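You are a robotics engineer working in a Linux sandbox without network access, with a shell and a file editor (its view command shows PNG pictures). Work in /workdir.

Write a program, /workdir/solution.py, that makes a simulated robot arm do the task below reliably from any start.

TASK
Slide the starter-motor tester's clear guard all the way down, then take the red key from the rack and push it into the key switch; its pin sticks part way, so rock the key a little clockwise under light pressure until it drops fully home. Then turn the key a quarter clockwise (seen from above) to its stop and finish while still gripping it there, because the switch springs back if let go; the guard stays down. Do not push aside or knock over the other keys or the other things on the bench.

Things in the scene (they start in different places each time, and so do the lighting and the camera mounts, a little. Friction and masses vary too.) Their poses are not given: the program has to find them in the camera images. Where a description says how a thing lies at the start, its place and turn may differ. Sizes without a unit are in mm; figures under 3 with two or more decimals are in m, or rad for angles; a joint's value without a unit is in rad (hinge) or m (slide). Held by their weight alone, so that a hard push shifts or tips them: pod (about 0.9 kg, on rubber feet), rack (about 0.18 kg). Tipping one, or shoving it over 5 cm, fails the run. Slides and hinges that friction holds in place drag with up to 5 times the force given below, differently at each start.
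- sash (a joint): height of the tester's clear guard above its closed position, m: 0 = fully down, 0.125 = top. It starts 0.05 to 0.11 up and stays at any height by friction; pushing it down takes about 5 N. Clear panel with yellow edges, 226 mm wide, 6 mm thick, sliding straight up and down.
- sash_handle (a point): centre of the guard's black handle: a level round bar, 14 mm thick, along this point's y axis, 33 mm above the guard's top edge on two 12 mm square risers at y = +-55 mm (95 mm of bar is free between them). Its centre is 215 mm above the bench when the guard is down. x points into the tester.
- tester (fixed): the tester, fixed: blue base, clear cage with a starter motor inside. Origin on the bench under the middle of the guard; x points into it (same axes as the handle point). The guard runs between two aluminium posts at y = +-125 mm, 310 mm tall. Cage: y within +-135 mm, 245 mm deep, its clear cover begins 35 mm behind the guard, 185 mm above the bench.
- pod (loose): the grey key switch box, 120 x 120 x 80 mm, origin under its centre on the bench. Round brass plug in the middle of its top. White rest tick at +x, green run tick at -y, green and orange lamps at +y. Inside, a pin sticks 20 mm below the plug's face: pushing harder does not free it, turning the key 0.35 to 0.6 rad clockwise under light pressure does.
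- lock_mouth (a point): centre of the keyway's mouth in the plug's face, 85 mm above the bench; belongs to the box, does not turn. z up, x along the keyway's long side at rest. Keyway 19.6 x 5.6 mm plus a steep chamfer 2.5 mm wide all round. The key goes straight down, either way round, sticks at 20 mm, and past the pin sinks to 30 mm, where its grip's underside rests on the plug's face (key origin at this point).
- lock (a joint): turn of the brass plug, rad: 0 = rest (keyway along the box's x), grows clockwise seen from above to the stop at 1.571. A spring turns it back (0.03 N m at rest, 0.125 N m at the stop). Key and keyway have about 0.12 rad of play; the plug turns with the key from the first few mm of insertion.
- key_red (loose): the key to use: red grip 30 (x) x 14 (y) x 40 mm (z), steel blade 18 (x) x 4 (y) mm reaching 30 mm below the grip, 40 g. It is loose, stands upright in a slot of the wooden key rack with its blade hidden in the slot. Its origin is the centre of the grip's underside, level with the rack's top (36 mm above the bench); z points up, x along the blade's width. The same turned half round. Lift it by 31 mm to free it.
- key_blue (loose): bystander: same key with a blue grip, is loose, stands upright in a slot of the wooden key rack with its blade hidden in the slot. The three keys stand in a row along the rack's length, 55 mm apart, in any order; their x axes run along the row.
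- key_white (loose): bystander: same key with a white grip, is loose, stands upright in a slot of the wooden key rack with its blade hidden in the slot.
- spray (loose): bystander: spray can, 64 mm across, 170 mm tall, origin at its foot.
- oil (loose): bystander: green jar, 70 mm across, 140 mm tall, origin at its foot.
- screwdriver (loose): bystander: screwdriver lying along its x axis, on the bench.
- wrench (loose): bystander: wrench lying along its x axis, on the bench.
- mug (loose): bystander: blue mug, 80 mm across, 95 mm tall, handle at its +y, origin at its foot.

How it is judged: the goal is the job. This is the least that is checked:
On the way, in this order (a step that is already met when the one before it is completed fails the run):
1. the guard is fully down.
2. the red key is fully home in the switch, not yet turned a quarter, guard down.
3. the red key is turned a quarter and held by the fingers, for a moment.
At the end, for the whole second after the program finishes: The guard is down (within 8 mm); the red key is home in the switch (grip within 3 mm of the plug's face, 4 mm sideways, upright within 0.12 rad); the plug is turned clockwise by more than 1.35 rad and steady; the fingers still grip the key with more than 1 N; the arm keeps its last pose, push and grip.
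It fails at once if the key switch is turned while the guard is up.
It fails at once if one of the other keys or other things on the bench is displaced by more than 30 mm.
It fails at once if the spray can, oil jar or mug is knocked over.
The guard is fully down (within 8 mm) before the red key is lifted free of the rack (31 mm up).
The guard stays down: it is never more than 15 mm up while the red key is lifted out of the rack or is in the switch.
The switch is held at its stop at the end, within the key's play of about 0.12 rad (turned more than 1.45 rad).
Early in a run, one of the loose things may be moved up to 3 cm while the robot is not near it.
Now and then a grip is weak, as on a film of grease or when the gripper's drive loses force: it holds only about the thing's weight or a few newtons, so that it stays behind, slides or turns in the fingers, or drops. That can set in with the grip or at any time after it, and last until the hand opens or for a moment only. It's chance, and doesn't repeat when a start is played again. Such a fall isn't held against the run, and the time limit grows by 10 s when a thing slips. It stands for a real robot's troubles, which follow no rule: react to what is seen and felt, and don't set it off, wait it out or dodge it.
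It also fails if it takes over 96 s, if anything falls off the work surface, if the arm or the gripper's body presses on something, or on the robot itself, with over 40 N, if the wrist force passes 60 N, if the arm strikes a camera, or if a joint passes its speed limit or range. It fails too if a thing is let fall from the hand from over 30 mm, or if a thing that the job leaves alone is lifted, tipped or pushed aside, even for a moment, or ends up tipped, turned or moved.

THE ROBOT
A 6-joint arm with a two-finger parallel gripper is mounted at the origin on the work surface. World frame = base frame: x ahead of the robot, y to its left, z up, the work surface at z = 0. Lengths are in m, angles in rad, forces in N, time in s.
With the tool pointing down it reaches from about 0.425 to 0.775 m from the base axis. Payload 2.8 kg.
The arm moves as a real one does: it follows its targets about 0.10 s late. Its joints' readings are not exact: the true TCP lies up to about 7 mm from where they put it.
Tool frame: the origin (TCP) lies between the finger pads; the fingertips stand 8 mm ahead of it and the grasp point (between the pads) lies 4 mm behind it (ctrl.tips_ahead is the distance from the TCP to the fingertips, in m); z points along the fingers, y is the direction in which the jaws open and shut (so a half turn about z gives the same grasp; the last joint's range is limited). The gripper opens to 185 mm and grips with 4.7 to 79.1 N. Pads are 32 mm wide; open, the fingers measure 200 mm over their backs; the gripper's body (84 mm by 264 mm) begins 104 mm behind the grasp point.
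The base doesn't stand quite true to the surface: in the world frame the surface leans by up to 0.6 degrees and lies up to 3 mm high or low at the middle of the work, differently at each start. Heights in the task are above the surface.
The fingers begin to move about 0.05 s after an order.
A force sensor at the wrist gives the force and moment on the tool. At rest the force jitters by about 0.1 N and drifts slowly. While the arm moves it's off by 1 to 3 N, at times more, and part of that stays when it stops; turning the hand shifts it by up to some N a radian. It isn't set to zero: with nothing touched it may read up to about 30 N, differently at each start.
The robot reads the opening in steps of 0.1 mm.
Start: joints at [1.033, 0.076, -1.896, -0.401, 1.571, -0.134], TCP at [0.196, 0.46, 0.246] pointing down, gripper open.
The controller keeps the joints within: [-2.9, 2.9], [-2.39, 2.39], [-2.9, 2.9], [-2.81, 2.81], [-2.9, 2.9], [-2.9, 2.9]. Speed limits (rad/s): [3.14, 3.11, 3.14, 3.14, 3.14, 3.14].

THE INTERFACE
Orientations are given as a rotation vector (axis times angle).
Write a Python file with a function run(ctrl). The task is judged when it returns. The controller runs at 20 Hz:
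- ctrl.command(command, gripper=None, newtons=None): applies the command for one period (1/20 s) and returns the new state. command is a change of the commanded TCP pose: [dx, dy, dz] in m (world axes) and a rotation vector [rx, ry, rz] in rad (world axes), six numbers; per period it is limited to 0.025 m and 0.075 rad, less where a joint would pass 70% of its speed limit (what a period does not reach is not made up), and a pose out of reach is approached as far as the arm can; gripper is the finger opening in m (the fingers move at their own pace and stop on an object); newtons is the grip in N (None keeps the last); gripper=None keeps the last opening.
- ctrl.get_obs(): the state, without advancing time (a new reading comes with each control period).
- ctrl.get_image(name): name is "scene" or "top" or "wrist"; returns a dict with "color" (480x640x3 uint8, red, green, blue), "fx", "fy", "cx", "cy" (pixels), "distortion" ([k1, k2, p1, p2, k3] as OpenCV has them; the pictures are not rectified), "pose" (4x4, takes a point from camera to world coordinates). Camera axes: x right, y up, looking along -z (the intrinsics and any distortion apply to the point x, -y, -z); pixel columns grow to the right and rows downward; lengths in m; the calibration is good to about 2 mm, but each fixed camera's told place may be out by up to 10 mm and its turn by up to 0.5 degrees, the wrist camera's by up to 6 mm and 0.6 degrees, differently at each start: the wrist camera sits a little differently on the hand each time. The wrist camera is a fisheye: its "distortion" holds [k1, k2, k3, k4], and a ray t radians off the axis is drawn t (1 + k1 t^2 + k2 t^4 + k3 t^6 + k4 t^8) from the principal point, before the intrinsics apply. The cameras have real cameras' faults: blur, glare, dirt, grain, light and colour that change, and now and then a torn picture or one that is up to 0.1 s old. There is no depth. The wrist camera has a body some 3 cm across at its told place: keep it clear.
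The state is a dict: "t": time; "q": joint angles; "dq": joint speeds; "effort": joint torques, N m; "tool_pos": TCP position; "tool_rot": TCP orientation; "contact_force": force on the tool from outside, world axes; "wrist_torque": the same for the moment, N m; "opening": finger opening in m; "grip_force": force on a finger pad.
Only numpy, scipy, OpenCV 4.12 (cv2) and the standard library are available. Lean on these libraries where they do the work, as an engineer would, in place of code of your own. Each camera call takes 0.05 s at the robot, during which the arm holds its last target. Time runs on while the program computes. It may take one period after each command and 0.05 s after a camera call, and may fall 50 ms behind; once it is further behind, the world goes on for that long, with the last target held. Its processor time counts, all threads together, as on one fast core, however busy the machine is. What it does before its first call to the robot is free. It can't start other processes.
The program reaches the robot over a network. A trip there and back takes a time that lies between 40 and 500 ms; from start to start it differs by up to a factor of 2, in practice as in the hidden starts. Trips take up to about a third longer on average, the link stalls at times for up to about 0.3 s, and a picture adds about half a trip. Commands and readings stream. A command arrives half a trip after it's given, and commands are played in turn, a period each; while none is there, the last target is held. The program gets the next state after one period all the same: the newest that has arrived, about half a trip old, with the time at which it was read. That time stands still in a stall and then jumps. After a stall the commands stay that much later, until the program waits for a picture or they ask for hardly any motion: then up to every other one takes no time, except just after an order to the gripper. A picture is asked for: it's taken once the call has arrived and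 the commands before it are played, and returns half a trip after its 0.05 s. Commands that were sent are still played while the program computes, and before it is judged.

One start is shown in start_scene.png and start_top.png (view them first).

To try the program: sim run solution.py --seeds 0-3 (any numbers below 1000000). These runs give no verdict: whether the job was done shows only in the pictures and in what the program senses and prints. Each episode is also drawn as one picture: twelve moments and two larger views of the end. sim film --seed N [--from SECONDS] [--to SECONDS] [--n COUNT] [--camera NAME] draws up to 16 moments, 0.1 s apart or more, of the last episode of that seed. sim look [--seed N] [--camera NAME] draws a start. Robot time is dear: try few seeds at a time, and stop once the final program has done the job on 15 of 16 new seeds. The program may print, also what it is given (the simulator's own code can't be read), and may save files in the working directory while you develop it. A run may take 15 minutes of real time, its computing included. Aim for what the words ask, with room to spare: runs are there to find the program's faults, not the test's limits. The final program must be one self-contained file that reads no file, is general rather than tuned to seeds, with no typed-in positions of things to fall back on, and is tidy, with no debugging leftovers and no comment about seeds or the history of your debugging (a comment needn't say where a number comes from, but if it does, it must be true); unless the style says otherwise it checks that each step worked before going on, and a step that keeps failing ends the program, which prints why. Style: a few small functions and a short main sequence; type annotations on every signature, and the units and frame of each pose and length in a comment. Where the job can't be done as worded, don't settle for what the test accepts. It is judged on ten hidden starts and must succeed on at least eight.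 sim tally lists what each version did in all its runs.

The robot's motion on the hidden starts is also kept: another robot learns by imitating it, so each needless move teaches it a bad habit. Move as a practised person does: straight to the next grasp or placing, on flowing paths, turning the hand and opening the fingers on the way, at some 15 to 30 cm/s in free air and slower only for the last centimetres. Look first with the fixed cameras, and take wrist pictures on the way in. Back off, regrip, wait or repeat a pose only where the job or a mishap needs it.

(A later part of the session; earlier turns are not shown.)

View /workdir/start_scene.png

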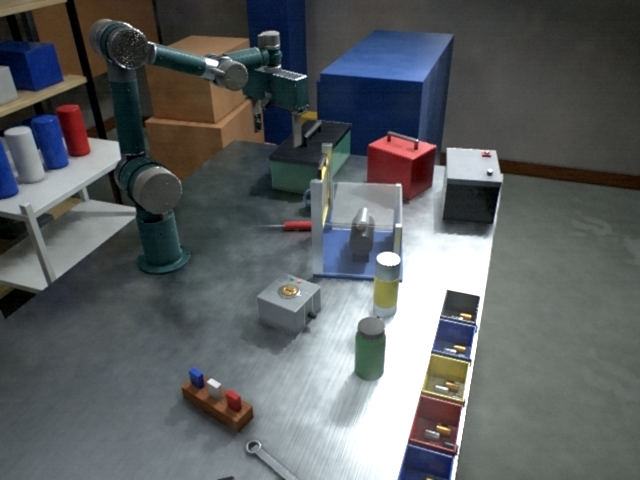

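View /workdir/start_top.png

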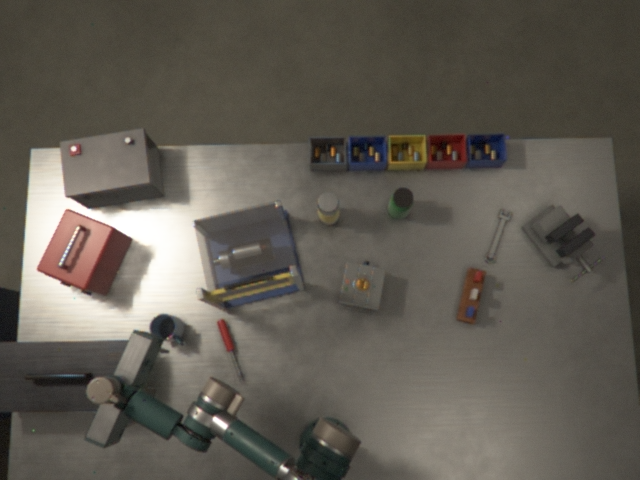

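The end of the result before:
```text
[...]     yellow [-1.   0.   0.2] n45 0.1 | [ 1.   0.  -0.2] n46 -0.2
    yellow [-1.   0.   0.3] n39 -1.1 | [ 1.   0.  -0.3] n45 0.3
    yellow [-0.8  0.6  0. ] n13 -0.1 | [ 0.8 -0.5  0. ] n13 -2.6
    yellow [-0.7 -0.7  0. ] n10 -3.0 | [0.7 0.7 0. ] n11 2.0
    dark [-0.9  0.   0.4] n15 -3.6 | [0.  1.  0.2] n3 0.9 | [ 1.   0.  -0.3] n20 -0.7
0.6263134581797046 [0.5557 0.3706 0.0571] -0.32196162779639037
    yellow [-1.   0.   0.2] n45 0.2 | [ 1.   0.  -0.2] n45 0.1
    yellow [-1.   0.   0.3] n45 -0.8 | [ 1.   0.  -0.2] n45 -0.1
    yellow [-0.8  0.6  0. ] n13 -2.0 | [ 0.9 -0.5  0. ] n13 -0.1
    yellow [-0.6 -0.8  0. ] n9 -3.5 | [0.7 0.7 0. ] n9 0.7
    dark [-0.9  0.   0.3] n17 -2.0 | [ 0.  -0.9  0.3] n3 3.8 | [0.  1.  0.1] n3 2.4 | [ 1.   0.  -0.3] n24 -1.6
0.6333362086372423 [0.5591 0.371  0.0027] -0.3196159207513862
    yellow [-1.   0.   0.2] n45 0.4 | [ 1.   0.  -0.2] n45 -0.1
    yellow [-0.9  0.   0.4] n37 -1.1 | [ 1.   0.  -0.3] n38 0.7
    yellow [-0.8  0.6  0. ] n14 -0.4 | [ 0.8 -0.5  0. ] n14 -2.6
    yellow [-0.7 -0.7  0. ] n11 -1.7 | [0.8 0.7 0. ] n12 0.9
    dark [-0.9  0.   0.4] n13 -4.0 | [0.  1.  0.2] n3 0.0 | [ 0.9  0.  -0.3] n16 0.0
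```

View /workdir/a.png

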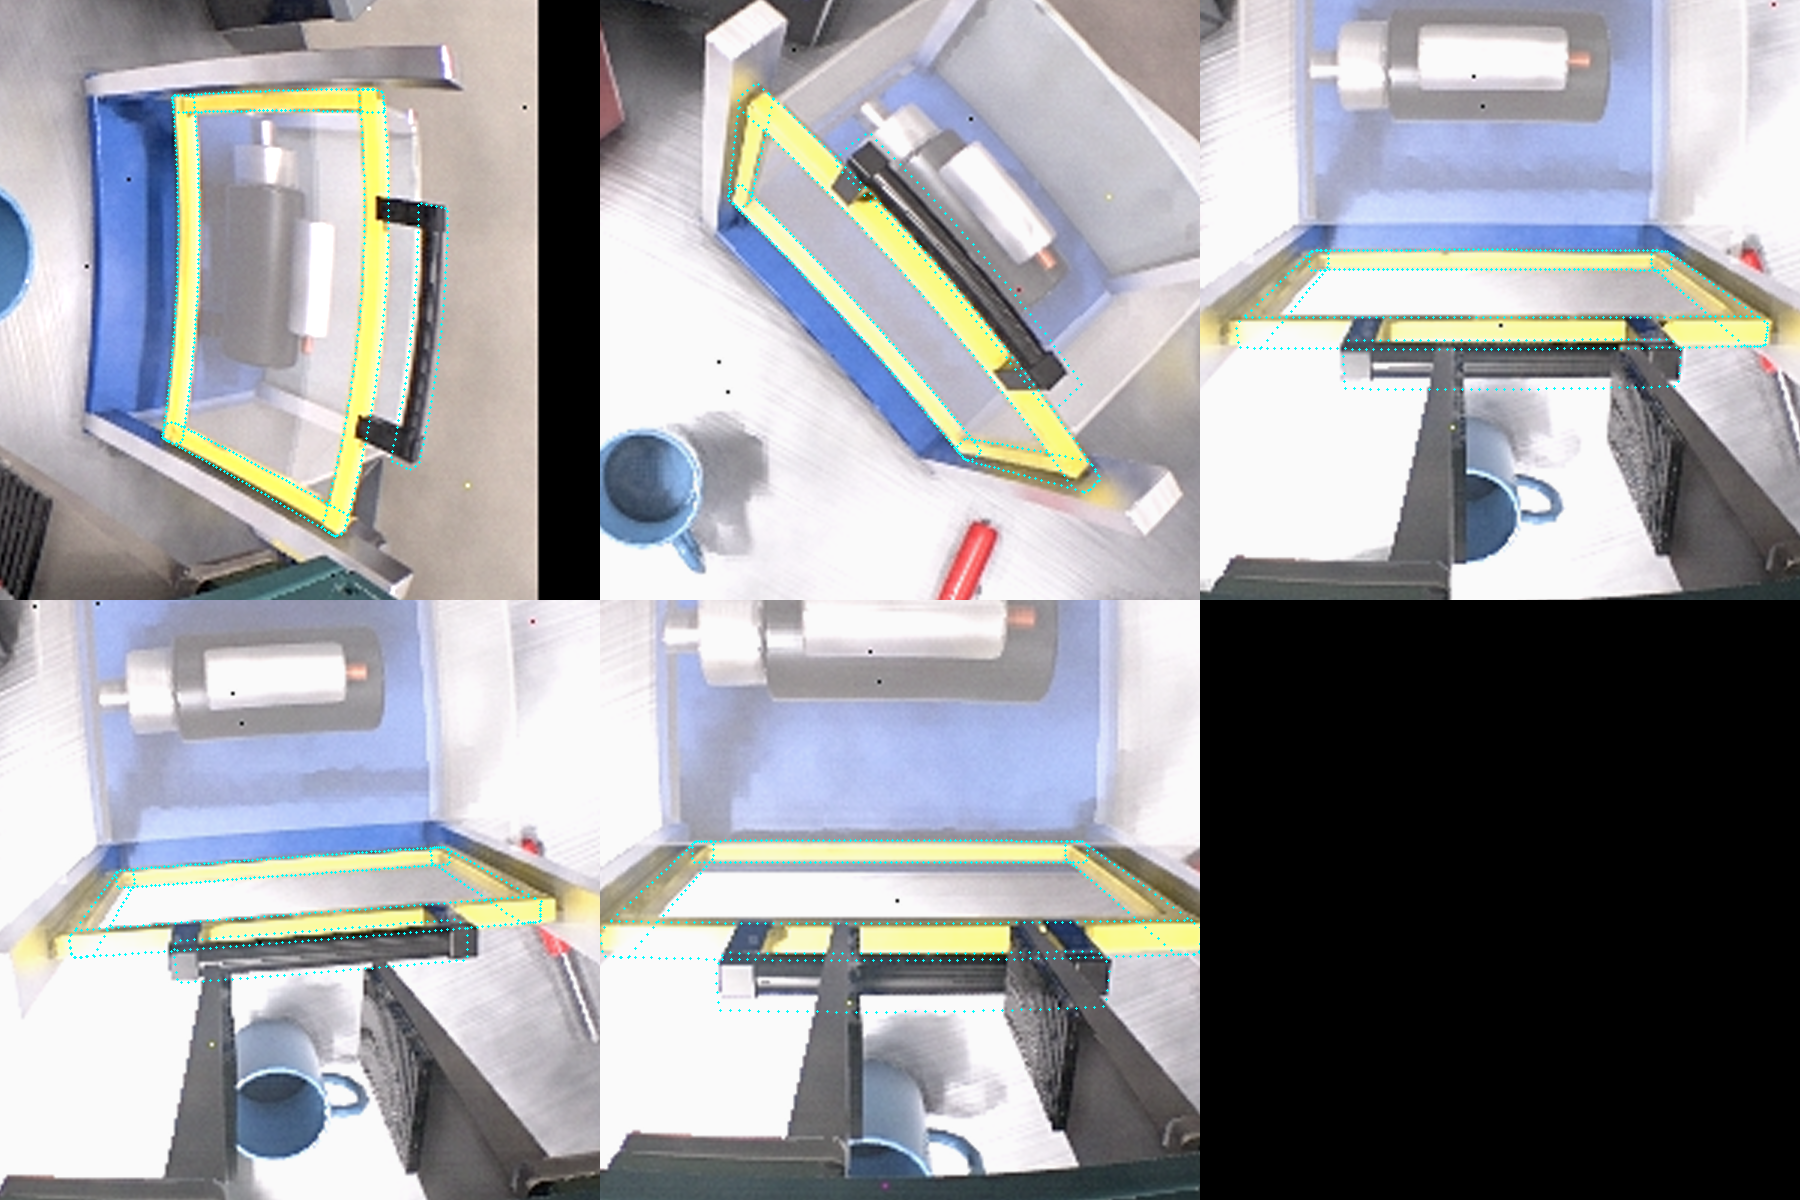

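```bash
cd /workdir; python3 - <<'E'
s=open('solution.py').read()
s=s.replace('''GUARD = ([Part(box((-5, 5), (-113, 113), z), "yellow") for z in ((14, 26), (170, 182))]
         + [Part(box((-5, 5), y, (14, 182)), "yellow") for y in ((-113, -103), (103, 113))])
''','''GUARD = ([Part(box((-5, 5), (-113, 113), z), "yellow") for z in ((14, 26), (170, 182))]
         + [Part(box((-5, 5), y, (14, 182)), "yellow", lambda p: abs(p[:, 1]) < 0.108)  # the posts mirror the outer edges
            for y in ((-113, -103), (103, 113))])
HANDLE = [Part(box((-5, 5), (-61, 61), (210, 220)), "dark")] + [
    Part(box((-6, 6), (y - 6, y + 6), (176, 221)), "dark") for y in (-55, 55)]
''')
s=s.replace("box((-85, 85), (-25, 25)","box((-83, 83), (-25, 25)").replace("box((-60, 60), (-60, 60), (-5, -5))","box((-59.5, 59.5), (-59.5, 59.5), (-5, -5))")
s=s.replace("def fit(view: View,","def fit(views: list[View],").replace("[edges(view, part, frame, reach) for part in parts]","[edges(view, part, frame, reach) for view in views for part in parts]").replace("fit(view, ","fit([view], ")
s=s.replace("RACK, guess, 0.04,","RACK, guess, 0.056,").replace("PLUG, guess, 0.048)","PLUG, guess, 0.054)")
s=s.replace('''    def track(self, goal: Array) -> None:
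        """Step to a TCP pose that hardly moves sideways, trimming away the sideways error that is read."""
        error = goal[:2, 3] - self.obs["tool_pos"][:2]
        if self.fresh and np.linalg.norm(error) < 0.004:
            self.trim[:2] = np.clip(self.trim[:2] + 0.08 * error, -0.004, 0.004)
        self.step(pose(self.trim) @ goal)
''','''    def centre(self, goal: Array) -> None:
        """Step to a TCP pose on a vertical path, trimming away the sideways error that is read."""
        error = goal[:2, 3] - self.obs["tool_pos"][:2]
        if self.fresh and self.drift < 0.0005:
            self.trim[:2] = np.clip(self.trim[:2] + 0.1 * error, -0.003, 0.003)
        self.step(pose(self.trim) @ goal)

    def comply(self, goal: Array) -> None:
        """Step to a TCP pose, giving way a little to sideways force."""
        push = self.force[:2] - np.clip(self.force[:2], -1, 1)
        self.trim[:2] = np.clip(self.trim[:2] + self.fresh * 2e-5 * push, -0.006, 0.006)
        self.step(pose(self.trim) @ goal)
''')
s=s.replace('''        before = self.obs["t"]
''','''        before = self.obs
''').replace('''        self.fresh = self.obs["t"] > before
''','''        self.fresh = self.obs["t"] > before["t"]
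        self.drift = float(np.linalg.norm((self.obs["tool_pos"] - before["tool_pos"])[:2]))
''').replace('''        self.opening, self.newtons = None''','''        self.drift = 0.0  # m the TCP moved sideways between the last two readings
        self.opening, self.newtons = None''')
i=s.index("# ---------------------------------------------------------------- the job")
s=s[:i]+'''# ---------------------------------------------------------------- the job

GRIP_FORCE = 40.0
ROCK_TURN = 0.85  # of the hand: frees the pin at its stiffest, with the key's play taken up
STOP_TURN = np.pi / 2 + 0.12  # of the hand: the plug's stop, with the key's play taken up


class Grasp(NamedTuple):
    tool: Array  # TCP pose in the key's frame
    width: float  # m of key between the pads


class Bench(NamedTuple):
    guard: Array  # pose of the guard frame
    rack: Array  # pose of the rack frame
    slot: int  # index of the red key's slot
    lock: Array  # pose of the lock frame
    first_view: View  # wrist picture from the start pose


def attempt(step: Callable[[], Any], tries: int = 3) -> Any:
    """The step's result, repeating it while its checks fail."""
    for _ in range(tries - 1):
        try:
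            return step()
        except StepFailed as why:
            print(f"trying again: {why}")
    return step()


def survey(arm: Arm) -> Bench:
    """Roughly where things are, seen before the arm moves."""
    top, scene = (View(arm.ctrl.get_image(name)) for name in ("top", "scene"))
    wrist = arm.look(0)
    guesses = [outward(pose((*bar[:2, 3], 0.08), yaw_of(bar) + np.pi / 2))
               for bar in patches(top, "yellow", 0.24, (0.226, 0.03), 4)]
    guards = likeliest(spot_guard, [top, wrist], guesses, "guard")
    racks = likeliest(spot_rack, [top, scene], patches(top, "orange", RACK_TOP, (0.17, 0.05), 4), "key rack")
    locks = likeliest(spot_lock, [top, scene], patches(top, "warm", LOCK_TOP, (0.034, 0.034), 6), "key switch")
    slot = np.argmax(slot_shades(top, racks[0], "red") + slot_shades(scene, racks[1], "red"))
    guard = pose((guards[0][:3, 3] + guards[1][:3, 3]) / 2, yaw_of(guards[0]))
    print("survey", arm.mount_match, guard[:3, 3], yaw_of(guard), racks[0][:3, 3], slot, locks[0][:3, 3], yaw_of(locks[0]))  #D
    return Bench(guard, racks[0], int(slot), locks[0], wrist)


def find_lock(view: View, guess: Array) -> tuple[float, Array]:
    """How well the lock matches, and its exact pose."""
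    lock = fit([view], PLUG + MARKS + LID, spot_lock(view, guess)[1], (0.005, 0.005, 0.004, 0, 0, 0.05))[1]
    match, lock = fit([view], PLUG + MARKS[:2], lock, (0.002, 0.002, 0, 0, 0, 0), (0.003, 0.002))
    print("lock %.2f" % match, lock[:3, 3], "%.3f" % yaw_of(lock), "dz %.4f" % (lock - guess)[2, 3])  #D
    return match, lock


def reach_guard(arm: Arm, bench: Bench) -> Bench:
    """Move above the handle and see from there exactly where the guard is, and the lock if it shows."""
    hover = pose((*bench.guard[:2, 3], 0.36), yaw_of(bench.guard)) @ DOWN
    half_way = np.r_[(arm.target[:2, 3] + hover[:2, 3]) / 2, 0.37]
    arm.opening = 0.04
    arm.glide(hover, [half_way])
    view = arm.look(0.15)
    guard = search(view, GUARD + HANDLE, bench.guard, 0.042, (-0.1, 0, 0.1), (-0.024, -0.012, 0, 0.012, 0.024), 0.007)[1]
    guard = fit([view, bench.first_view], GUARD + HANDLE, guard, (0.01, 0.01, 0.02, 0, 0, 0.1), (0.012, 0.008, 0.005))[1]
    match, guard = fit([view], GUARD + HANDLE, guard, (0.003, 0.003, 0, 0, 0, 0.03), (0.004,))
    print("guard %.2f" % match, guard[:3, 3], "%.3f" % yaw_of(guard))  #D
    require(match > 0.3, "the guard is not under the hand")
    match, lock = find_lock(view, bench.lock)
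    return bench._replace(guard=guard, lock=lock if match > 0.6 else bench.lock)


def push_guard(arm: Arm, guard: Array) -> None:
    """Push the handle down with the fingertips until the guard's stop is felt."""
    shut = pose((*guard[:2, 3], HANDLE_TOP + arm.ctrl.tips_ahead), yaw_of(guard)) @ DOWN
    drags = []

    def jammed() -> bool:
        drags.append(arm.force[2])
        return bool(np.linalg.norm(arm.force) > 42)

    arm.tare()
    touch = min(guard[2, 3] + 0.015, 0.115)  # m above shut
    arm.glide(raised(shut, 0.008), [raised(shut, touch + h)[:3, 3] for h in (0.012, -0.01)], 0.1, 0.008, (0, 0.2), jammed)
    drag = np.median(drags[-4:])
    creep = 0.009 if drag < 14 else 0.006  # m/s
    goal = arm.target
    while arm.force[2] < drag + 3.5 and not jammed() and arm.obs["tool_pos"][2] > shut[2, 3] - 0.018:
        goal = raised(goal, -arm.fresh * creep * PERIOD)
        arm.comply(goal)
    height = arm.obs["tool_pos"][2] - shut[2, 3]
    print("guard stop %.4f drag %.1f t %.1f" % (height, drag, arm.obs["t"]), arm.force)  #D
    arm.step(raised(arm.target, 0.005))
    if not -0.018 < height < 0.016:
        arm.glide(raised(shut, 0.13))
        raise StepFailed("the guard's stop was not felt where it should be")


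def close_guard(arm: Arm, bench: Bench) -> tuple[Bench, Grasp]:
    """Shut the guard; also returns the grasp that suits the room beside it."""
    bench = reach_guard(arm, bench)
    grasp = choose_grasp(pose((*bench.guard[:2, 3], 0), yaw_of(bench.guard)), outward(bench.lock))
    push_guard(arm, bench.guard)
    return bench, grasp


def grasp_with(across: bool, lean: float) -> Grasp:
    """The key held by its flat faces, or across its width, with the hand leaning towards its camera."""
    height = 0.021 + 0.010 * abs(np.sin(lean))  # m, TCP above the grip's underside
    return Grasp(pose((0, 0, height), across * np.pi / 2, lean) @ DOWN, 0.030 if across else 0.014)


def post_clearance(grasp: Grasp, tester: Array, lock: Array) -> float:
    """Least distance (m) between the gripper's body and the guard's posts while the key is turned."""
    tops = apply(tester, np.vstack(POSTS))
    posts = np.vstack([tops - (0, 0, drop) for drop in np.arange(0, 0.16, 0.02)])
    local = np.vstack([apply(np.linalg.inv(lock @ pose(yaw=-turn) @ grasp.tool), posts)
                       for turn in np.linspace(0, STOP_TURN, 12)])
    gap = np.maximum(BODY.min(0) - local, local - BODY.max(0))
    return float((np.linalg.norm(np.maximum(gap, 0), axis=1) + np.minimum(gap.max(1), 0)).min())


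def choose_grasp(tester: Array, lock: Array) -> Grasp:
    """The plainest grasp with which the hand can turn the key without touching the tester."""
    options = [grasp_with(across, -lean if across else lean)
               for lean in (0, 0.2, 0.35, 0.5, 0.65, 0.8) for across in (False, True)]
    print("clear", np.array([post_clearance(g, tester, lock) for g in options]).round(3))  #D
    return max(options, key=lambda grasp: min(post_clearance(grasp, tester, lock), 0.007))


def find_key(view: View, guess: Array) -> Array:
    """Exact pose of the red key, in the rack that stands near guess."""
    rack = spot_rack(view, guess)[1]
    red, blue = (slot_shades(view, rack, shade) for shade in ("red", "blue"))
    keys = [Part(apply(SLOTS[shades.argmax()], GRIP), name) for shades, name in ((red, "red"), (blue, "blue"))]
    rack = fit([view], RACK + keys, rack, (0.005, 0.005, 0.004, 0, 0, 0.05))[1]
    match, key = fit([view], [Part(GRIP, "red")], rack @ SLOTS[red.argmax()], (0.003, 0.002, 0, 0, 0, 0), (0.004, 0.002))
    print("key %.2f" % match, rack[:3, 3], "%.3f" % yaw_of(rack), red, (np.linalg.inv(rack) @ key)[:3, 3])  #D
    require(match > 0.4 and red.max() > 0.08, "the red key is not in the rack")
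    return key


def reach_key(arm: Arm, bench: Bench, grasp: Grasp) -> Array:
    """Move above the red key, over the tester's post if coming from the guard; returns the key's pose."""
    hover = raised(bench.rack @ SLOTS[bench.slot] @ grasp.tool, 0.065)
    here, there = arm.target[:3, 3], hover[:3, 3]
    via = []
    if here[2] > HANDLE_TOP - 0.02:
        via = [np.r_[here[:2], 0.355], np.r_[(here[:2] + there[:2]) / 2, 0.355], there + (0, 0, 0.08)]
    arm.opening = grasp.width / 2 + 0.032
    arm.glide(hover, via, turning=(0.15, 0.95))
    return find_key(arm.look(), bench.rack)


def holding(arm: Arm, grasp: Grasp) -> bool:
    """Whether the fingers squeeze something as wide as the key."""
    return abs(arm.obs["opening"] - grasp.width) < 0.0015 and arm.obs["grip_force"] > 0.6 * GRIP_FORCE


def release(arm: Arm, grasp: Grasp) -> None:
    arm.opening = grasp.width + 0.012
    arm.wait(1.0, lambda: arm.obs["opening"] > grasp.width + 0.008)


def grip(arm: Arm, key: Array, grasp: Grasp) -> Grasp:
    """Close the fingers on the key at this pose; returns the grasp as it came out."""
    arm.opening, arm.newtons = 0.0, GRIP_FORCE
    if not arm.wait(1.0, lambda: holding(arm, grasp)):
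        print("weak", arm.obs["opening"], arm.obs["grip_force"])  #D
        release(arm, grasp)
        raise StepFailed("the grip on the key is poor")
    offset = (np.linalg.inv(key @ grasp.tool) @ arm.tool)[:3, 3]
    print("grip t %.1f" % arm.obs["t"], offset)  #D
    return grasp._replace(tool=grasp.tool @ pose(offset * (1, 0, 1)))


def take_key(arm: Arm, key: Array, grasp: Grasp) -> Grasp:
    """Come down around the standing key and grip it."""
    goal = key @ grasp.tool
    arm.glide(raised(goal, 0.012), [raised(goal, 0.038)[:3, 3]], 0.12, 0.05, (0, 0.5))
    for share in np.linspace(0.9, 0, 10):
        arm.centre(raised(goal, 0.012 * share ** 2))
    return attempt(lambda: grip(arm, key, grasp))


def see_grasp(arm: Arm, view: View, grasp: Grasp, slack: Sequence[float]) -> Grasp:
    """The grasp as the wrist picture shows it; slack (tool frame) is as for fit()."""
    corners = apply(np.linalg.inv(grasp.tool), GRIP)
    parts = [Part(corners, shade, lambda p: abs(p[:, 1]) < grasp.width / 2 - 0.001) for shade in ("red", "dark")]
    match, seen = fit([view], parts, arm.tool, slack)
    change = np.linalg.inv(seen) @ arm.tool
    print("held %.2f" % match, -change[:3, 3], "%.3f" % Rotation.from_matrix(change[:3, :3]).as_rotvec()[1])  #D
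    return grasp._replace(tool=grasp.tool @ change)


def carry_key(arm: Arm, lock: Array, grasp: Grasp) -> None:
    """Draw the key out of the rack and bring it beside and above the keyway."""
    hover = raised(outward(lock) @ grasp.tool, BLADE + 0.024)
    hover[:2, 3] += apply(hover, np.array([-0.012, 0.042, 0]))[:2] - hover[:2, 3]
    here = arm.target[:3, 3]
    via = [here + (0, 0, 0.04), here + (0, 0, 0.05), np.r_[here[:2], hover[2, 3] + 0.01]]
    kept = arm.glide(hover, via, 0.22, turning=(0.3, 1), stop=lambda: arm.obs["opening"] < grasp.width - 0.004)
    require(kept, "the key slipped out of the fingers")


def fetch_key(arm: Arm, bench: Bench, plan: Grasp) -> tuple[Array, Grasp]:
    """Take the red key to the lock; returns the lock's exact pose and the grasp."""
    key = reach_key(arm, bench, plan)
    grasp = take_key(arm, key, plan)
    guess = raised(bench.lock, key[2, 3] - RACK_TOP + LOCK_TOP - bench.lock[2, 3])
    carry_key(arm, guess, grasp)
    return guess, grasp


def aim(arm: Arm, guess: Array, grasp: Grasp) -> tuple[Array, Grasp]:
    """Exact pose of the lock, and the grasp, both from one wrist picture."""
    view = arm.look()
    see_grasp(arm, view, grasp, (0.002, 0, 0, 0, 0, 0))  #D
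    grasp = see_grasp(arm, view, grasp, (0.0015, 0, 0.002, 0, 0, 0))
    view.hide(apply(arm.tool @ np.linalg.inv(grasp.tool), GRIP))
    match, lock = find_lock(view, guess)
    require(match > 0.5, "the key switch is not where it was")
    return outward(lock), grasp


class Keyway:
    """Moves the held key along and about the keyway's axis."""

    def __init__(self, arm: Arm, lock: Array, grasp: Grasp) -> None:
        self.arm, self.lock, self.grasp = arm, lock, grasp
        self.depth, self.turn = -0.012, 0.0  # commanded: m of blade below the mouth, rad clockwise

    def goal(self) -> Array:
        """The commanded TCP pose."""
        return self.lock @ pose((0, 0, BLADE - self.depth), -self.turn) @ self.grasp.tool

    def reached(self) -> tuple[float, float]:
        """Depth (m) and turn as the arm reads them."""
        key = np.linalg.inv(self.lock) @ self.arm.tool @ np.linalg.inv(self.grasp.tool)
        if DEBUG: print("  %.2f cmd %.1f %.2f" % (self.arm.obs["t"], self.depth * 1000, self.turn), ((key[:3, 3] - (0, 0, BLADE)) * 1000).round(1), "%.3f" % -yaw_of(key), self.arm.force.round(1), "%.3f %.4f %.0f" % (self.arm.twist_about(self.lock[:3, 3]), self.arm.obs["opening"], self.arm.obs["grip_force"]))  #D
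        return BLADE - key[2, 3], -yaw_of(key)

    def press(self, floor: float) -> bool:
        """Feed the depth for one period towards a light pressure, slowly near floor (m); returns whether it is on."""
        force = self.arm.force[2]
        if force < 5:
            speed = np.clip(4 * (floor - 0.001 - self.depth), 0.004, 0.016 if force < 3.5 else 0.008)  # m/s
        else:
            speed = -0.003 * (force > 11)
        self.depth += self.arm.fresh * speed * PERIOD
        return bool(force >= 5)

    def insert(self) -> float:
        """Feed the blade in until it rests on the pin; returns that depth (m)."""
        self.depth, self.turn = -0.012, 0.0
        self.arm.tare()
        self.arm.glide(self.goal(), [raised(self.goal(), 0.008)[:3, 3]], 0.12, 0.016)
        for _ in range(round(6 / PERIOD)):
            depth = self.reached()[0]
            if self.press(PIN_DEPTH) and depth > PIN_DEPTH - 0.006 or depth > PIN_DEPTH + 0.006:
                print("pin %.4f t %.1f" % (depth, self.arm.obs["t"]), self.arm.force)  #D
                return depth
            (self.arm.centre if depth < 0 else self.arm.comply)(self.goal())
        raise StepFailed("the key does not go into the keyway")

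    def rock(self, pin: float) -> None:
        """Turn a little under light pressure until the key has dropped from the pin (m deep) to its seat."""
        seat = pin + BLADE - PIN_DEPTH
        for _ in range(round(5 / PERIOD)):
            depth = self.reached()[0]
            pressed = self.press(seat if depth > pin + 0.001 else pin)
            if pressed and depth > seat - 0.0015 or depth > seat + 0.003:
                print("seat %.4f t %.1f" % (depth, self.arm.obs["t"]), self.arm.force)  #D
                return
            self.turn = min(ROCK_TURN, self.turn + 0.6 * PERIOD)
            self.arm.step(pose(self.arm.trim) @ self.goal())
        raise StepFailed("the key does not drop past the pin")

    def turn_to_stop(self) -> None:
        """Turn on until the stop is felt."""
        rate, twists = 0.0, []
        while self.turn < STOP_TURN + 0.15:
            rate = min(rate + 4 * PERIOD, np.clip(4 * (STOP_TURN - 0.02 - self.turn), 0.12, 1.0))  # rad/s
            self.turn += rate * PERIOD * (self.arm.fresh or rate > 0.2)
            self.press(0)
            self.arm.step(pose(self.arm.trim) @ self.goal())
            twists.append(self.arm.twist_about(self.lock[:3, 3]))
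            if self.reached()[1] > STOP_TURN - 0.06 and twists[-1] > np.median(twists[-12:]) + 0.06:
                break
        print("stop %.3f %.3f t %.1f" % (self.reached()[1], self.turn, self.arm.obs["t"]), self.arm.force)  #D


DEBUG = True  #D


def run(ctrl: Any) -> None:
    np.set_printoptions(precision=4, suppress=True, linewidth=150)  #D
    arm = Arm(ctrl)
    try:
        bench = attempt(lambda: survey(arm))
        bench, plan = attempt(lambda: close_guard(arm, bench))
        guess, grasp = attempt(lambda: fetch_key(arm, bench, plan))
        keyway = Keyway(arm, *aim(arm, guess, grasp))
        keyway.rock(keyway.insert())
        see_grasp(arm, arm.look(0), keyway.grasp, (0, 0, 0.006, 0, 0, 0))
        keyway.turn_to_stop()
        for _ in range(10): arm.wait(0.05); keyway.reached()
        arm.look(0)
    except StepFailed as why:
        print(f"giving up: {why}")
'''
open('solution.py','w').write(s)
E
sh dev.sh 0
```

```text
seed 0: ran (25.99 s, 0.23 s of it while the program computed)
  peaks (forces smoothed over 0.04 s; joint_speed as a share of its limit): {'wrist_N': 31.49, 'joint_speed': 0.32}
  printed:
    survey 1.0 [0.57  0.394 0.07 ] -0.3926990816987243 [ 0.4156 -0.3336  0.036 ] 2 [ 0.4553 -0.0277  0.085 ] 0.18325957145940402
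    guard 0.81 [0.5593 0.3694 0.0734] -0.321
    lock 0.84 [ 0.4456 -0.0287  0.0873] 0.179 dz 0.0023
    clear [0.14  0.141 0.123 0.149 0.115 0.156 0.114 0.164 0.114 0.174 0.114 0.185]
    guard stop -0.0000 drag 8.5 t 6.8 [-5.7175  3.333  12.159 ]
    key 1.00 [ 0.4073 -0.3318  0.0344] -0.793 [-0.2758 -0.0205  0.5142] [ 0.0558 -0.0003  0.    ]
    grip t 12.5 [ 0.0003 -0.0004 -0.0009]
    held 0.69 [ 0.0004 -0.     -0.    ] -0.000
    held 0.69 [ 0.0003 -0.      0.0002] -0.000
    lock 0.98 [ 0.449  -0.0485  0.0855] 0.189 dz 0.0021
      15.39 cmd -12.0 0.00 [ -7.7 -14.8  23. ] 0.009 [-0.1 -0.9  0.7] 0.005 0.0138 40
      15.47 cmd -11.2 0.00 [-3.7 -7.6 21.6] 0.004 [-0.3  0.2  0.6] -0.006 0.0138 40
      15.53 cmd -10.4 0.00 [-1.  -3.7 19.9] 0.001 [0.3 0.7 0.3] -0.015 0.0138 40
      15.57 cmd -9.6 0.00 [ 0.6 -1.4 18. ] -0.001 [1.  1.  0.6] -0.018 0.0138 40
      15.61 cmd -8.8 0.00 [ 1.1  0.  15.6] -0.002 [1.  1.1 0.3] -0.010 0.0138 40
      15.67 cmd -8.0 0.00 [ 0.6  1.  12.6] -0.002 [ 0.5  0.7 -1. ] -0.001 0.0138 40
      15.72 cmd -7.2 0.00 [ 0.3  1.1 11.2] -0.002 [ 0.3  0.7 -0.1] -0.012 0.0138 40
      15.78 cmd -6.4 0.00 [ 0.5  1.1 10.3] -0.001 [ 0.2  0.5 -0.1] -0.007 0.0138 40
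      15.83 cmd -5.6 0.00 [0.6 1.  9.8] -0.001 [-0.2  0.4  0. ] -0.017 0.0138 40
      15.88 cmd -4.8 0.00 [0.7 1.  9.5] -0.001 [-0.2  0.5  0.2] -0.016 0.0138 40
      15.93 cmd -4.0 0.00 [0.8 0.9 8.9] -0.001 [ 0.   0.7 -0.1] 0.009 0.0138 40
      15.98 cmd -3.2 0.00 [0.8 0.9 8.1] -0.001 [0.  0.7 0.1] -0.002 0.0138 40
      16.02 cmd -2.4 0.00 [0.8 0.9 7.4] -0.001 [0.1 0.1 0.3] -0.005 0.0138 40
      16.07 cmd -1.6 0.00 [0.7 1.  6.5] -0.001 [0.2 0.3 0.2] 0.006 0.0138 40
      16.12 cmd -0.8 0.00 [0.6 1.  5.6] -0.001 [-0.   0.4 -0. ] 0.004 0.0138 40
      16.18 cmd 0.0 0.00 [0.5 1.  4.8] -0.001 [0.  0.3 0. ] -0.003 0.0138 40
      16.23 cmd 0.8 0.00 [0.5 1.  3.9] -0.001 [0.2 0.4 0.2] -0.005 0.0138 40
      16.27 cmd 1.6 0.00 [0.3 0.8 3.2] -0.001 [0.  0.2 0.4] -0.003 0.0138 40
      16.32 cmd 2.4 0.00 [0.2 0.5 2.3] 0.000 [-0.2  0.3  0.3] -0.011 0.0138 40
      16.38 cmd 3.2 0.00 [0.1 0.2 1.5] 0.001 [-0.3  0.1  0.2] -0.020 0.0138 40
      16.40 cmd 4.0 0.00 [0.  0.1 1.1] 0.001 [-0.4  0.1  0.1] 0.007 0.0138 40
      16.40 cmd 4.8 0.00 [0.  0.1 1.1] 0.001 [-0.4  0.1  0.1] 0.007 0.0138 40
      16.52 cmd 4.8 0.00 [-0.2 -0.5 -0.9] 0.000 [0.2 0.4 0.1] -0.018 0.0138 40
      16.57 cmd 5.6 0.00 [-0.2 -0.6 -1.7] 0.000 [0.2 0.2 0. ] -0.011 0.0138 40
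      16.62 cmd 6.4 0.00 [-0.3 -0.7 -2.5] 0.000 [-0.2  0.5 -0.1] -0.019 0.0138 40
      16.68 cmd 7.2 0.00 [-0.3 -0.8 -3.2] 0.000 [-0.3  0.4  0.1] 0.007 0.0138 40
      16.73 cmd 8.0 0.00 [-0.2 -0.9 -3.8] 0.000 [-0.   0.6 -0.1] -0.010 0.0138 40
      16.76 cmd 8.8 0.00 [-0.3 -0.9 -4.3] 0.000 [-0.1  0.6 -0.2] -0.004 0.0138 40
      16.80 cmd 9.6 0.00 [-0.3 -0.9 -4.9] 0.000 [ 0.1  0.3 -0.2] -0.010 0.0138 40
      16.88 cmd 10.4 0.00 [-0.3 -0.9 -5.9] 0.000 [0.4 0.2 0.3] -0.016 0.0138 40
      16.91 cmd 11.2 0.00 [-0.3 -0.9 -6.5] 0.000 [ 0.4 -0.   0.1] -0.024 0.0138 40
      16.97 cmd 12.0 0.00 [-0.3 -0.9 -7.4] 0.000 [-0.2 -0.1  0. ] -0.005 0.0138 40
      17.02 cmd 12.8 0.00 [-0.3 -0.9 -8.2] 0.000 [-0.   0.1  0.3] -0.001 0.0138 40
      17.07 cmd 13.6 0.00 [-0.3 -0.9 -9.2] 0.000 [0.2 0.4 0.6] -0.005 0.0138 40
      17.12 cmd 14.4 0.00 [ -0.3  -0.9 -10. ] 0.000 [-0.1  0.3  0.6] -0.000 0.0138 40
      17.18 cmd 15.2 0.00 [ -0.3  -0.9 -10.8] 0.000 [-0.1  0.3  0.2] -0.008 0.0138 40
      17.23 cmd 16.0 0.00 [ -0.3  -0.9 -11.6] 0.000 [0.  0.1 0. ] -0.021 0.0138 40
      17.27 cmd 16.6 0.00 [ -0.3  -0.9 -12.3] 0.000 [ 0.  0. -0.] -0.015 0.0138 40
      17.32 cmd 17.1 0.00 [ -0.3  -0.9 -13.1] 0.000 [-0.1  0.2  0.1] -0.002 0.0138 40
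      17.38 cmd 17.4 0.00 [ -0.3  -0.9 -14. ] 0.000 [ 0.  -0.1 -0.1] -0.004 0.0138 40
      17.43 cmd 17.8 0.00 [ -0.3  -0.9 -14.8] 0.000 [-0.1  0.  -0.1] -0.001 0.0138 40
      17.48 cmd 18.0 0.00 [ -0.4  -0.8 -15.5] 0.000 [-0.1 -0.  -0.3] -0.000 0.0138 40
      17.52 cmd 18.2 0.00 [ -0.4  -0.8 -16.1] 0.000 [-0.2  0.1 -0.5] 0.005 0.0138 40
      17.57 cmd 18.4 0.00 [ -0.4  -0.8 -16.5] 0.000 [-0.2  0.3 -0.7] -0.002 0.0138 40
      17.61 cmd 18.6 0.00 [ -0.4  -0.8 -16.8] 0.000 [-0.3  0.3 -0.5] 0.006 0.0138 40
      17.68 cmd 18.8 0.00 [ -0.3  -0.8 -17.1] 0.000 [-0.4  0.1 -0.4] -0.004 0.0138 40
      17.73 cmd 19.0 0.00 [ -0.3  -0.9 -17.3] 0.000 [-0.4  0.4 -0.3] 0.002 0.0138 40
      17.75 cmd 19.2 0.00 [ -0.3  -0.9 -17.4] 0.000 [-0.4  0.4 -0.2] -0.005 0.0138 40
      17.81 cmd 19.4 0.00 [ -0.3  -0.9 -17.6] 0.000 [-0.3  0.4 -0.1] -0.012 0.0138 40
      17.86 cmd 19.6 0.00 [ -0.2  -0.9 -17.8] 0.000 [-0.2  0.6 -0.2] -0.011 0.0138 40
      17.91 cmd 19.8 0.00 [ -0.3  -0.9 -18. ] 0.000 [-0.2  0.5 -0.2] 0.002 0.0138 40
      17.98 cmd 20.0 0.00 [ -0.3  -0.9 -18.3] 0.000 [-0.2  0.4  0.1] -0.015 0.0138 40
      18.02 cmd 20.2 0.00 [ -0.3  -0.9 -18.4] 0.000 [-0.1  0.4  0. ] -0.001 0.0138 40
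      18.07 cmd 20.4 0.00 [ -0.3  -0.9 -18.6] 0.000 [0.2 0.5 0.3] -0.016 0.0138 40
      18.12 cmd 20.6 0.00 [ -0.3  -0.9 -18.8] 0.000 [0.2 0.5 0.2] 0.004 0.0138 40
      18.16 cmd 20.8 0.00 [ -0.3  -0.9 -19. ] 0.000 [0.2 0.4 0.1] -0.034 0.0138 40
      18.20 cmd 21.0 0.00 [ -0.3  -0.9 -19.1] 0.000 [-0.   0.2 -0.1] 0.002 0.0138 40
      18.25 cmd 21.2 0.00 [ -0.3  -0.9 -19.3] 0.000 [-0.2  0.1  0. ] 0.001 0.0138 40
      18.29 cmd 21.4 0.00 [ -0.3  -0.9 -19.5] 0.000 [0.2 0.2 0. ] 0.002 0.0138 40
      18.37 cmd 21.6 0.00 [ -0.2  -0.9 -19.7] 0.000 [-0.3 -0.   2. ] -0.001 0.0138 40
      18.38 cmd 21.8 0.00 [ -0.2  -0.9 -19.7] 0.000 [-0.3  0.2  2.2] 0.003 0.0138 40
      18.38 cmd 22.0 0.00 [ -0.2  -0.9 -19.7] 0.000 [-0.3  0.2  2.2] 0.003 0.0138 40
      18.52 cmd 22.0 0.00 [  0.2  -1.1 -19.9] 0.000 [-0.9  0.2  5.7] 0.004 0.0138 40
    pin 0.0199 t 18.5 [-0.9337  0.202   5.7284]
      18.52 cmd 22.0 0.00 [  0.2  -1.1 -19.9] 0.000 [-0.9  0.2  5.7] 0.004 0.0138 40
      18.57 cmd 22.0 0.03 [  0.3  -1.2 -19.9] 0.000 [-1.5  0.5  7.3] -0.003 0.0138 40
      18.62 cmd 22.0 0.06 [  0.4  -1.2 -19.9] 0.000 [-2.   0.7  7.5] -0.009 0.0138 40
      18.67 cmd 22.0 0.09 [  0.4  -1.2 -20. ] 0.000 [-3.   0.8  9. ] -0.014 0.0138 40
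      18.71 cmd 22.0 0.12 [  0.5  -1.2 -20.1] 0.000 [-4.   1.1 10.9] -0.015 0.0138 40
      18.77 cmd 22.0 0.15 [  0.5  -1.3 -20.2] 0.006 [-4.5  1.1 12.4] 0.022 0.0138 40
      18.81 cmd 21.9 0.18 [  0.5  -1.3 -20.2] 0.020 [-4.7  1.9 12.7] 0.036 0.0138 40
      18.88 cmd 21.7 0.21 [  0.5  -1.2 -20.2] 0.055 [-4.8  3.8 13. ] 0.077 0.0138 40
      18.93 cmd 21.6 0.24 [  0.5  -1.1 -20.3] 0.084 [-4.3  4.6 13.1] 0.073 0.0138 40
      18.98 cmd 21.4 0.27 [  0.5  -1.1 -20.3] 0.113 [-4.8  4.8 12.5] 0.082 0.0138 40
      18.99 cmd 21.3 0.30 [  0.5  -1.1 -20.3] 0.123 [-4.3  4.7 12.2] 0.069 0.0138 40
      19.07 cmd 21.1 0.33 [  0.5  -1.  -20.3] 0.173 [-4.4  4.5 10.8] 0.088 0.0138 40
      19.11 cmd 21.1 0.36 [  0.5  -1.  -20.3] 0.193 [-4.2  5.  10.6] 0.082 0.0138 40
      19.18 cmd 21.1 0.39 [  0.5  -0.9 -20.4] 0.233 [-4.3  5.2  9.2] 0.108 0.0138 40
      19.22 cmd 21.1 0.42 [  0.5  -0.9 -20.4] 0.258 [-1.9  3.6  7.3] 0.087 0.0138 40
      19.26 cmd 21.1 0.45 [  0.5  -0.9 -20.4] 0.283 [-1.7  3.1  5.7] 0.107 0.0138 40
      19.30 cmd 21.1 0.48 [  0.5  -0.9 -20.4] 0.308 [-1.7  2.9  5. ] 0.098 0.0138 40
      19.37 cmd 21.1 0.51 [  0.4  -0.9 -20.4] 0.348 [-0.5  1.4  2.2] 0.100 0.0138 40
      19.41 cmd 21.3 0.54 [  0.4  -0.9 -20.4] 0.373 [0.3 1.1 1.7] 0.095 0.0138 40
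      19.48 cmd 21.5 0.57 [  0.4  -0.9 -20.4] 0.413 [0.2 1.1 1.5] 0.105 0.0138 40
      19.52 cmd 21.7 0.60 [  0.4  -0.9 -20.4] 0.438 [0.8 0.6 1.6] 0.113 0.0138 40
      19.57 cmd 21.9 0.63 [  0.4  -0.9 -20.4] 0.468 [ 1.  -0.4  1.1] 0.120 0.0138 40
      19.62 cmd 22.1 0.66 [  0.4  -0.9 -20.4] 0.504 [ 0.9 -0.2  1.1] 0.122 0.0138 40
      19.68 cmd 22.3 0.69 [  0.4  -0.9 -20.4] 0.534 [ 0.7 -0.5  0.8] 0.114 0.0138 40
      19.72 cmd 22.5 0.72 [  0.4  -0.9 -20.4] 0.559 [ 0.9 -0.9  0.9] 0.130 0.0138 40
      19.77 cmd 22.7 0.75 [  0.4  -0.9 -20.5] 0.594 [ 1.1 -0.9  2.4] 0.132 0.0138 40
      19.82 cmd 22.9 0.78 [  0.4  -0.9 -20.7] 0.624 [ 1.5 -1.4  1.9] 0.141 0.0138 40
      19.87 cmd 23.1 0.81 [  0.3  -0.9 -20.9] 0.649 [ 1.9 -1.7  1.7] 0.148 0.0138 40
      19.90 cmd 23.9 0.84 [  0.3  -0.8 -21. ] 0.669 [ 1.7 -1.5  2.2] 0.149 0.0138 40
      19.97 cmd 24.7 0.85 [  0.3  -0.8 -21.3] 0.709 [ 2.1 -1.8  2.5] 0.146 0.0138 40
      20.02 cmd 25.5 0.85 [  0.2  -0.8 -21.6] 0.744 [ 2.1 -2.6  2.3] 0.141 0.0138 40
      20.07 cmd 26.2 0.85 [  0.2  -0.8 -21.8] 0.774 [ 2.2 -2.2  2.1] 0.169 0.0138 40
      20.12 cmd 26.7 0.85 [  0.3  -0.9 -22. ] 0.804 [ 1.6 -3.   2.8] 0.159 0.0138 40
      20.14 cmd 27.1 0.85 [  0.4  -0.9 -22.1] 0.813 [ 1.7 -3.1  2.5] 0.161 0.0138 40
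      20.20 cmd 27.5 0.85 [  0.4  -0.9 -22.9] 0.834 [ 1.4 -3.2  2.7] 0.153 0.0138 40
      20.27 cmd 27.8 0.85 [  0.3  -0.9 -24.2] 0.845 [ 2.5 -3.4  2. ] 0.147 0.0138 40
      20.32 cmd 28.0 0.85 [  0.2  -0.8 -24.9] 0.847 [ 2.3 -4.   2.3] 0.150 0.0138 40
      20.38 cmd 28.2 0.85 [  0.1  -0.7 -25.7] 0.849 [ 2.4 -3.6  2.1] 0.158 0.0138 40
      20.41 cmd 28.4 0.85 [  0.   -0.7 -26.1] 0.849 [ 2.4 -3.   2.2] 0.156 0.0138 40
      20.47 cmd 28.6 0.85 [ -0.1  -0.8 -26.6] 0.850 [ 2.3 -3.6  2.1] 0.153 0.0138 40
      20.49 cmd 28.8 0.85 [ -0.2  -0.9 -26.8] 0.850 [ 2.2 -3.6  1.9] 0.138 0.0138 40
      20.57 cmd 29.0 0.85 [ -0.3  -1.  -27.2] 0.850 [ 2.3 -3.5  2. ] 0.152 0.0138 40
      20.62 cmd 29.2 0.85 [ -0.3  -1.1 -27.4] 0.850 [ 2.3 -3.3  2. ] 0.134 0.0138 40
      20.67 cmd 29.4 0.85 [ -0.3  -1.1 -27.5] 0.850 [ 2.3 -3.3  1.9] 0.140 0.0138 40
      20.71 cmd 29.6 0.85 [ -0.3  -1.2 -27.7] 0.851 [ 2.2 -3.1  2. ] 0.144 0.0138 40
      20.77 cmd 29.8 0.85 [ -0.4  -1.2 -27.9] 0.851 [ 2.  -3.2  2.3] 0.150 0.0138 40
      20.82 cmd 30.0 0.85 [ -0.4  -1.3 -28.1] 0.851 [ 2.  -3.4  2.4] 0.161 0.0138 40
      20.88 cmd 30.2 0.85 [ -0.4  -1.3 -28.3] 0.851 [ 2.1 -3.4  2.4] 0.159 0.0138 40
      20.93 cmd 30.4 0.85 [ -0.4  -1.3 -28.5] 0.851 [ 1.8 -3.3  2. ] 0.149 0.0138 40
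      20.98 cmd 30.6 0.85 [ -0.4  -1.3 -28.8] 0.851 [ 2.1 -3.3  2.1] 0.157 0.0138 40
      21.02 cmd 30.8 0.85 [ -0.4  -1.3 -29. ] 0.851 [ 2.  -3.2  2.3] 0.140 0.0138 40
      21.08 cmd 31.0 0.85 [ -0.4  -1.3 -29.2] 0.851 [ 2.1 -3.5  2.3] 0.158 0.0138 40
      21.12 cmd 31.2 0.85 [ -0.4  -1.3 -29.3] 0.851 [ 2.  -3.3  2.2] 0.139 0.0138 40
      21.18 cmd 31.4 0.85 [ -0.4  -1.3 -29.6] 0.851 [ 1.9 -3.4  2.4] 0.142 0.0138 40
      21.21 cmd 31.6 0.85 [ -0.4  -1.4 -29.7] 0.851 [ 0.6 -3.   5.2] 0.149 0.0138 40
    seat 0.0297 t 21.2 [ 0.5769 -2.9949  5.2278]
    held 0.73 [-0.      0.      0.0013] 0.000
      21.57 cmd 31.4 0.86 [  0.1  -1.6 -29.9] 0.850 [-7.2 -1.7 17.6] 0.117 0.0138 40
      21.62 cmd 31.3 0.88 [  0.1  -1.6 -29.9] 0.850 [-7.3 -1.7 17.6] 0.133 0.0138 40
      21.65 cmd 31.1 0.91 [  0.1  -1.6 -29.9] 0.850 [-7.3 -1.7 17.6] 0.120 0.0138 40
      21.72 cmd 31.0 0.95 [  0.1  -1.6 -29.9] 0.852 [-7.2 -1.8 17.5] 0.159 0.0138 40
      21.75 cmd 30.8 1.00 [  0.1  -1.6 -29.9] 0.856 [-7.  -1.3 17.5] 0.133 0.0138 40
      21.80 cmd 30.7 1.05 [  0.1  -1.6 -29.9] 0.870 [-6.9 -2.  17.5] 0.142 0.0138 40
      21.86 cmd 30.5 1.10 [  0.1  -1.6 -29.9] 0.897 [-6.6 -2.9 17.3] 0.161 0.0138 40
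      21.92 cmd 30.4 1.15 [  0.1  -1.6 -29.9] 0.938 [-6.5 -2.7 17.3] 0.178 0.0138 40
      21.97 cmd 30.2 1.20 [  0.1  -1.6 -29.8] 0.982 [-6.5 -2.9 16.3] 0.173 0.0138 40
      22.01 cmd 30.1 1.25 [  0.1  -1.6 -29.8] 1.019 [-5.5 -3.2 16.1] 0.170 0.0138 40
      22.06 cmd 29.9 1.30 [  0.1  -1.6 -29.8] 1.064 [-5.1 -4.2 15.6] 0.206 0.0138 40
      22.10 cmd 29.8 1.35 [  0.2  -1.6 -29.8] 1.105 [-4.7 -4.9 15.5] 0.198 0.0138 40
      22.15 cmd 29.6 1.40 [  0.2  -1.6 -29.8] 1.154 [-4.1 -4.8 14.3] 0.201 0.0138 40
      22.15 cmd 29.5 1.45 [  0.2  -1.6 -29.8] 1.154 [-4.1 -4.8 14.3] 0.201 0.0138 40
      22.15 cmd 29.5 1.49 [  0.2  -1.6 -29.8] 1.154 [-4.1 -4.8 14.3] 0.201 0.0138 40
      22.15 cmd 29.5 1.53 [  0.2  -1.6 -29.8] 1.154 [-4.1 -4.8 14.3] 0.201 0.0138 40
      22.36 cmd 29.5 1.56 [  0.1  -1.5 -29.8] 1.334 [ 1.4 -7.  12.6] 0.202 0.0138 40
      22.41 cmd 29.3 1.58 [  0.   -1.5 -29.8] 1.344 [ 1.9 -7.5 12.3] 0.209 0.0138 40
      22.48 cmd 29.2 1.60 [  0.   -1.5 -29.8] 1.353 [ 2.1 -7.7 12.5] 0.249 0.0138 40
      22.49 cmd 29.0 1.61 [  0.   -1.5 -29.8] 1.361 [ 2.1 -7.8 12.6] 0.255 0.0138 40
      22.53 cmd 28.9 1.62 [  0.   -1.5 -29.8] 1.390 [ 3.4 -8.3 11.5] 0.243 0.0138 40
      22.61 cmd 28.7 1.63 [ -0.2  -1.4 -29.8] 1.453 [ 2.6 -9.2 10.6] 0.240 0.0138 40
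      22.66 cmd 28.7 1.64 [ -0.3  -1.5 -29.8] 1.493 [ 3.  -9.4 10.6] 0.248 0.0138 40
      22.72 cmd 28.7 1.65 [ -0.3  -1.5 -29.8] 1.532 [ 2.9 -9.5  9.9] 0.239 0.0138 40
      22.77 cmd 28.7 1.65 [ -0.3  -1.5 -29.7] 1.560 [ 2.7 -9.3  9.5] 0.258 0.0138 40
      22.78 cmd 28.7 1.66 [ -0.3  -1.5 -29.8] 1.568 [  2.  -10.    9.1] 0.262 0.0138 40
      22.87 cmd 28.7 1.67 [ -0.6  -1.5 -29.7] 1.600 [ 2.  -9.5  8.2] 0.253 0.0138 40
      22.91 cmd 28.7 1.67 [ -0.8  -1.5 -29.7] 1.612 [  1.3 -10.3   8.2] 0.253 0.0138 40
      22.98 cmd 28.7 1.68 [ -1.   -1.5 -29.7] 1.627 [  0.8 -10.9   7.2] 0.246 0.0138 40
      23.02 cmd 28.7 1.68 [ -1.1  -1.5 -29.7] 1.635 [  0.7 -10.9   7.3] 0.247 0.0138 40
      23.05 cmd 28.7 1.69 [ -1.1  -1.5 -29.7] 1.640 [  0.6 -11.3   7.4] 0.247 0.0138 40
      23.12 cmd 28.7 1.70 [ -1.1  -1.5 -29.7] 1.649 [  0.8 -11.    7.3] 0.243 0.0138 40
      23.18 cmd 28.7 1.70 [ -1.1  -1.5 -29.7] 1.656 [  0.6 -10.8   6.9] 0.240 0.0138 40
      23.22 cmd 28.7 1.71 [ -1.1  -1.5 -29.7] 1.661 [  0.6 -10.7   7.4] 0.245 0.0138 40
      23.27 cmd 28.7 1.71 [ -1.1  -1.5 -29.7] 1.667 [  0.5 -10.9   7.3] 0.253 0.0138 40
      23.32 cmd 28.7 1.72 [ -1.1  -1.5 -29.7] 1.673 [  0.9 -10.8   7.4] 0.264 0.0138 40
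      23.35 cmd 28.7 1.73 [ -1.1  -1.5 -29.7] 1.677 [  0.9 -10.8   7.4] 0.252 0.0138 40
      23.42 cmd 28.7 1.73 [ -1.1  -1.5 -29.7] 1.685 [  0.8 -10.9   7.6] 0.253 0.0138 40
      23.46 cmd 28.7 1.74 [ -1.1  -1.5 -29.7] 1.690 [  0.7 -11.    7.8] 0.263 0.0138 40
      23.50 cmd 28.7 1.74 [ -1.1  -1.5 -29.7] 1.695 [  0.7 -10.8   7.6] 0.264 0.0138 40
      23.57 cmd 28.7 1.75 [ -1.1  -1.5 -29.7] 1.703 [  1.  -11.3   7.6] 0.259 0.0138 40
      23.60 cmd 28.7 1.76 [ -1.1  -1.5 -29.7] 1.707 [  1.  -11.4   7.6] 0.262 0.0138 40
      23.64 cmd 28.7 1.76 [ -1.1  -1.5 -29.7] 1.712 [  0.5 -11.5   7.6] 0.254 0.0138 40
      23.71 cmd 28.7 1.77 [ -1.1  -1.5 -29.7] 1.720 [  0.1 -11.7   8. ] 0.276 0.0138 40
      23.77 cmd 28.7 1.77 [ -1.1  -1.5 -29.7] 1.728 [  0.5 -11.2   7.9] 0.319 0.0138 40
      23.81 cmd 28.7 1.78 [ -1.1  -1.5 -29.7] 1.732 [  0.9 -11.2   7.6] 0.344 0.0138 40
      23.81 cmd 28.7 1.78 [ -1.1  -1.5 -29.7] 1.732 [  0.9 -11.2   7.6] 0.344 0.0138 40
    stop 1.732 1.779 t 23.8 [  0.8592 -11.225    7.605 ]
      23.88 cmd 28.7 1.78 [ -1.1  -1.5 -29.7] 1.740 [ -0.  -11.4   8.2] 0.391 0.0138 40
      23.90 cmd 28.7 1.78 [ -1.1  -1.5 -29.7] 1.743 [  0.1 -11.2   7.7] 0.403 0.0138 40
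      23.96 cmd 28.7 1.78 [ -1.2  -1.5 -29.7] 1.749 [ -0.4 -10.7   8.1] 0.445 0.0138 40
      24.02 cmd 28.7 1.78 [ -1.2  -1.5 -29.7] 1.756 [ -1.3 -11.    8.4] 0.477 0.0138 40
      24.06 cmd 28.7 1.78 [ -1.2  -1.5 -29.7] 1.761 [ -1.5 -11.3   8.3] 0.524 0.0138 40
      24.06 cmd 28.7 1.78 [ -1.2  -1.5 -29.7] 1.761 [ -1.5 -11.3   8.3] 0.524 0.0138 40
      24.06 cmd 28.7 1.78 [ -1.2  -1.5 -29.7] 1.761 [ -1.5 -11.3   8.3] 0.524 0.0138 40
      24.06 cmd 28.7 1.78 [ -1.2  -1.5 -29.7] 1.761 [ -1.5 -11.3   8.3] 0.524 0.0138 40
      24.06 cmd 28.7 1.78 [ -1.2  -1.5 -29.7] 1.761 [ -1.5 -11.3   8.3] 0.524 0.0138 40
      24.28 cmd 28.7 1.78 [ -1.2  -1.5 -29.8] 1.778 [ -1.5 -11.1  10.9] 0.601 0.0138 40
seed 0 drawn, picture: /workdir/pics/film_30_0.png
1 run
```

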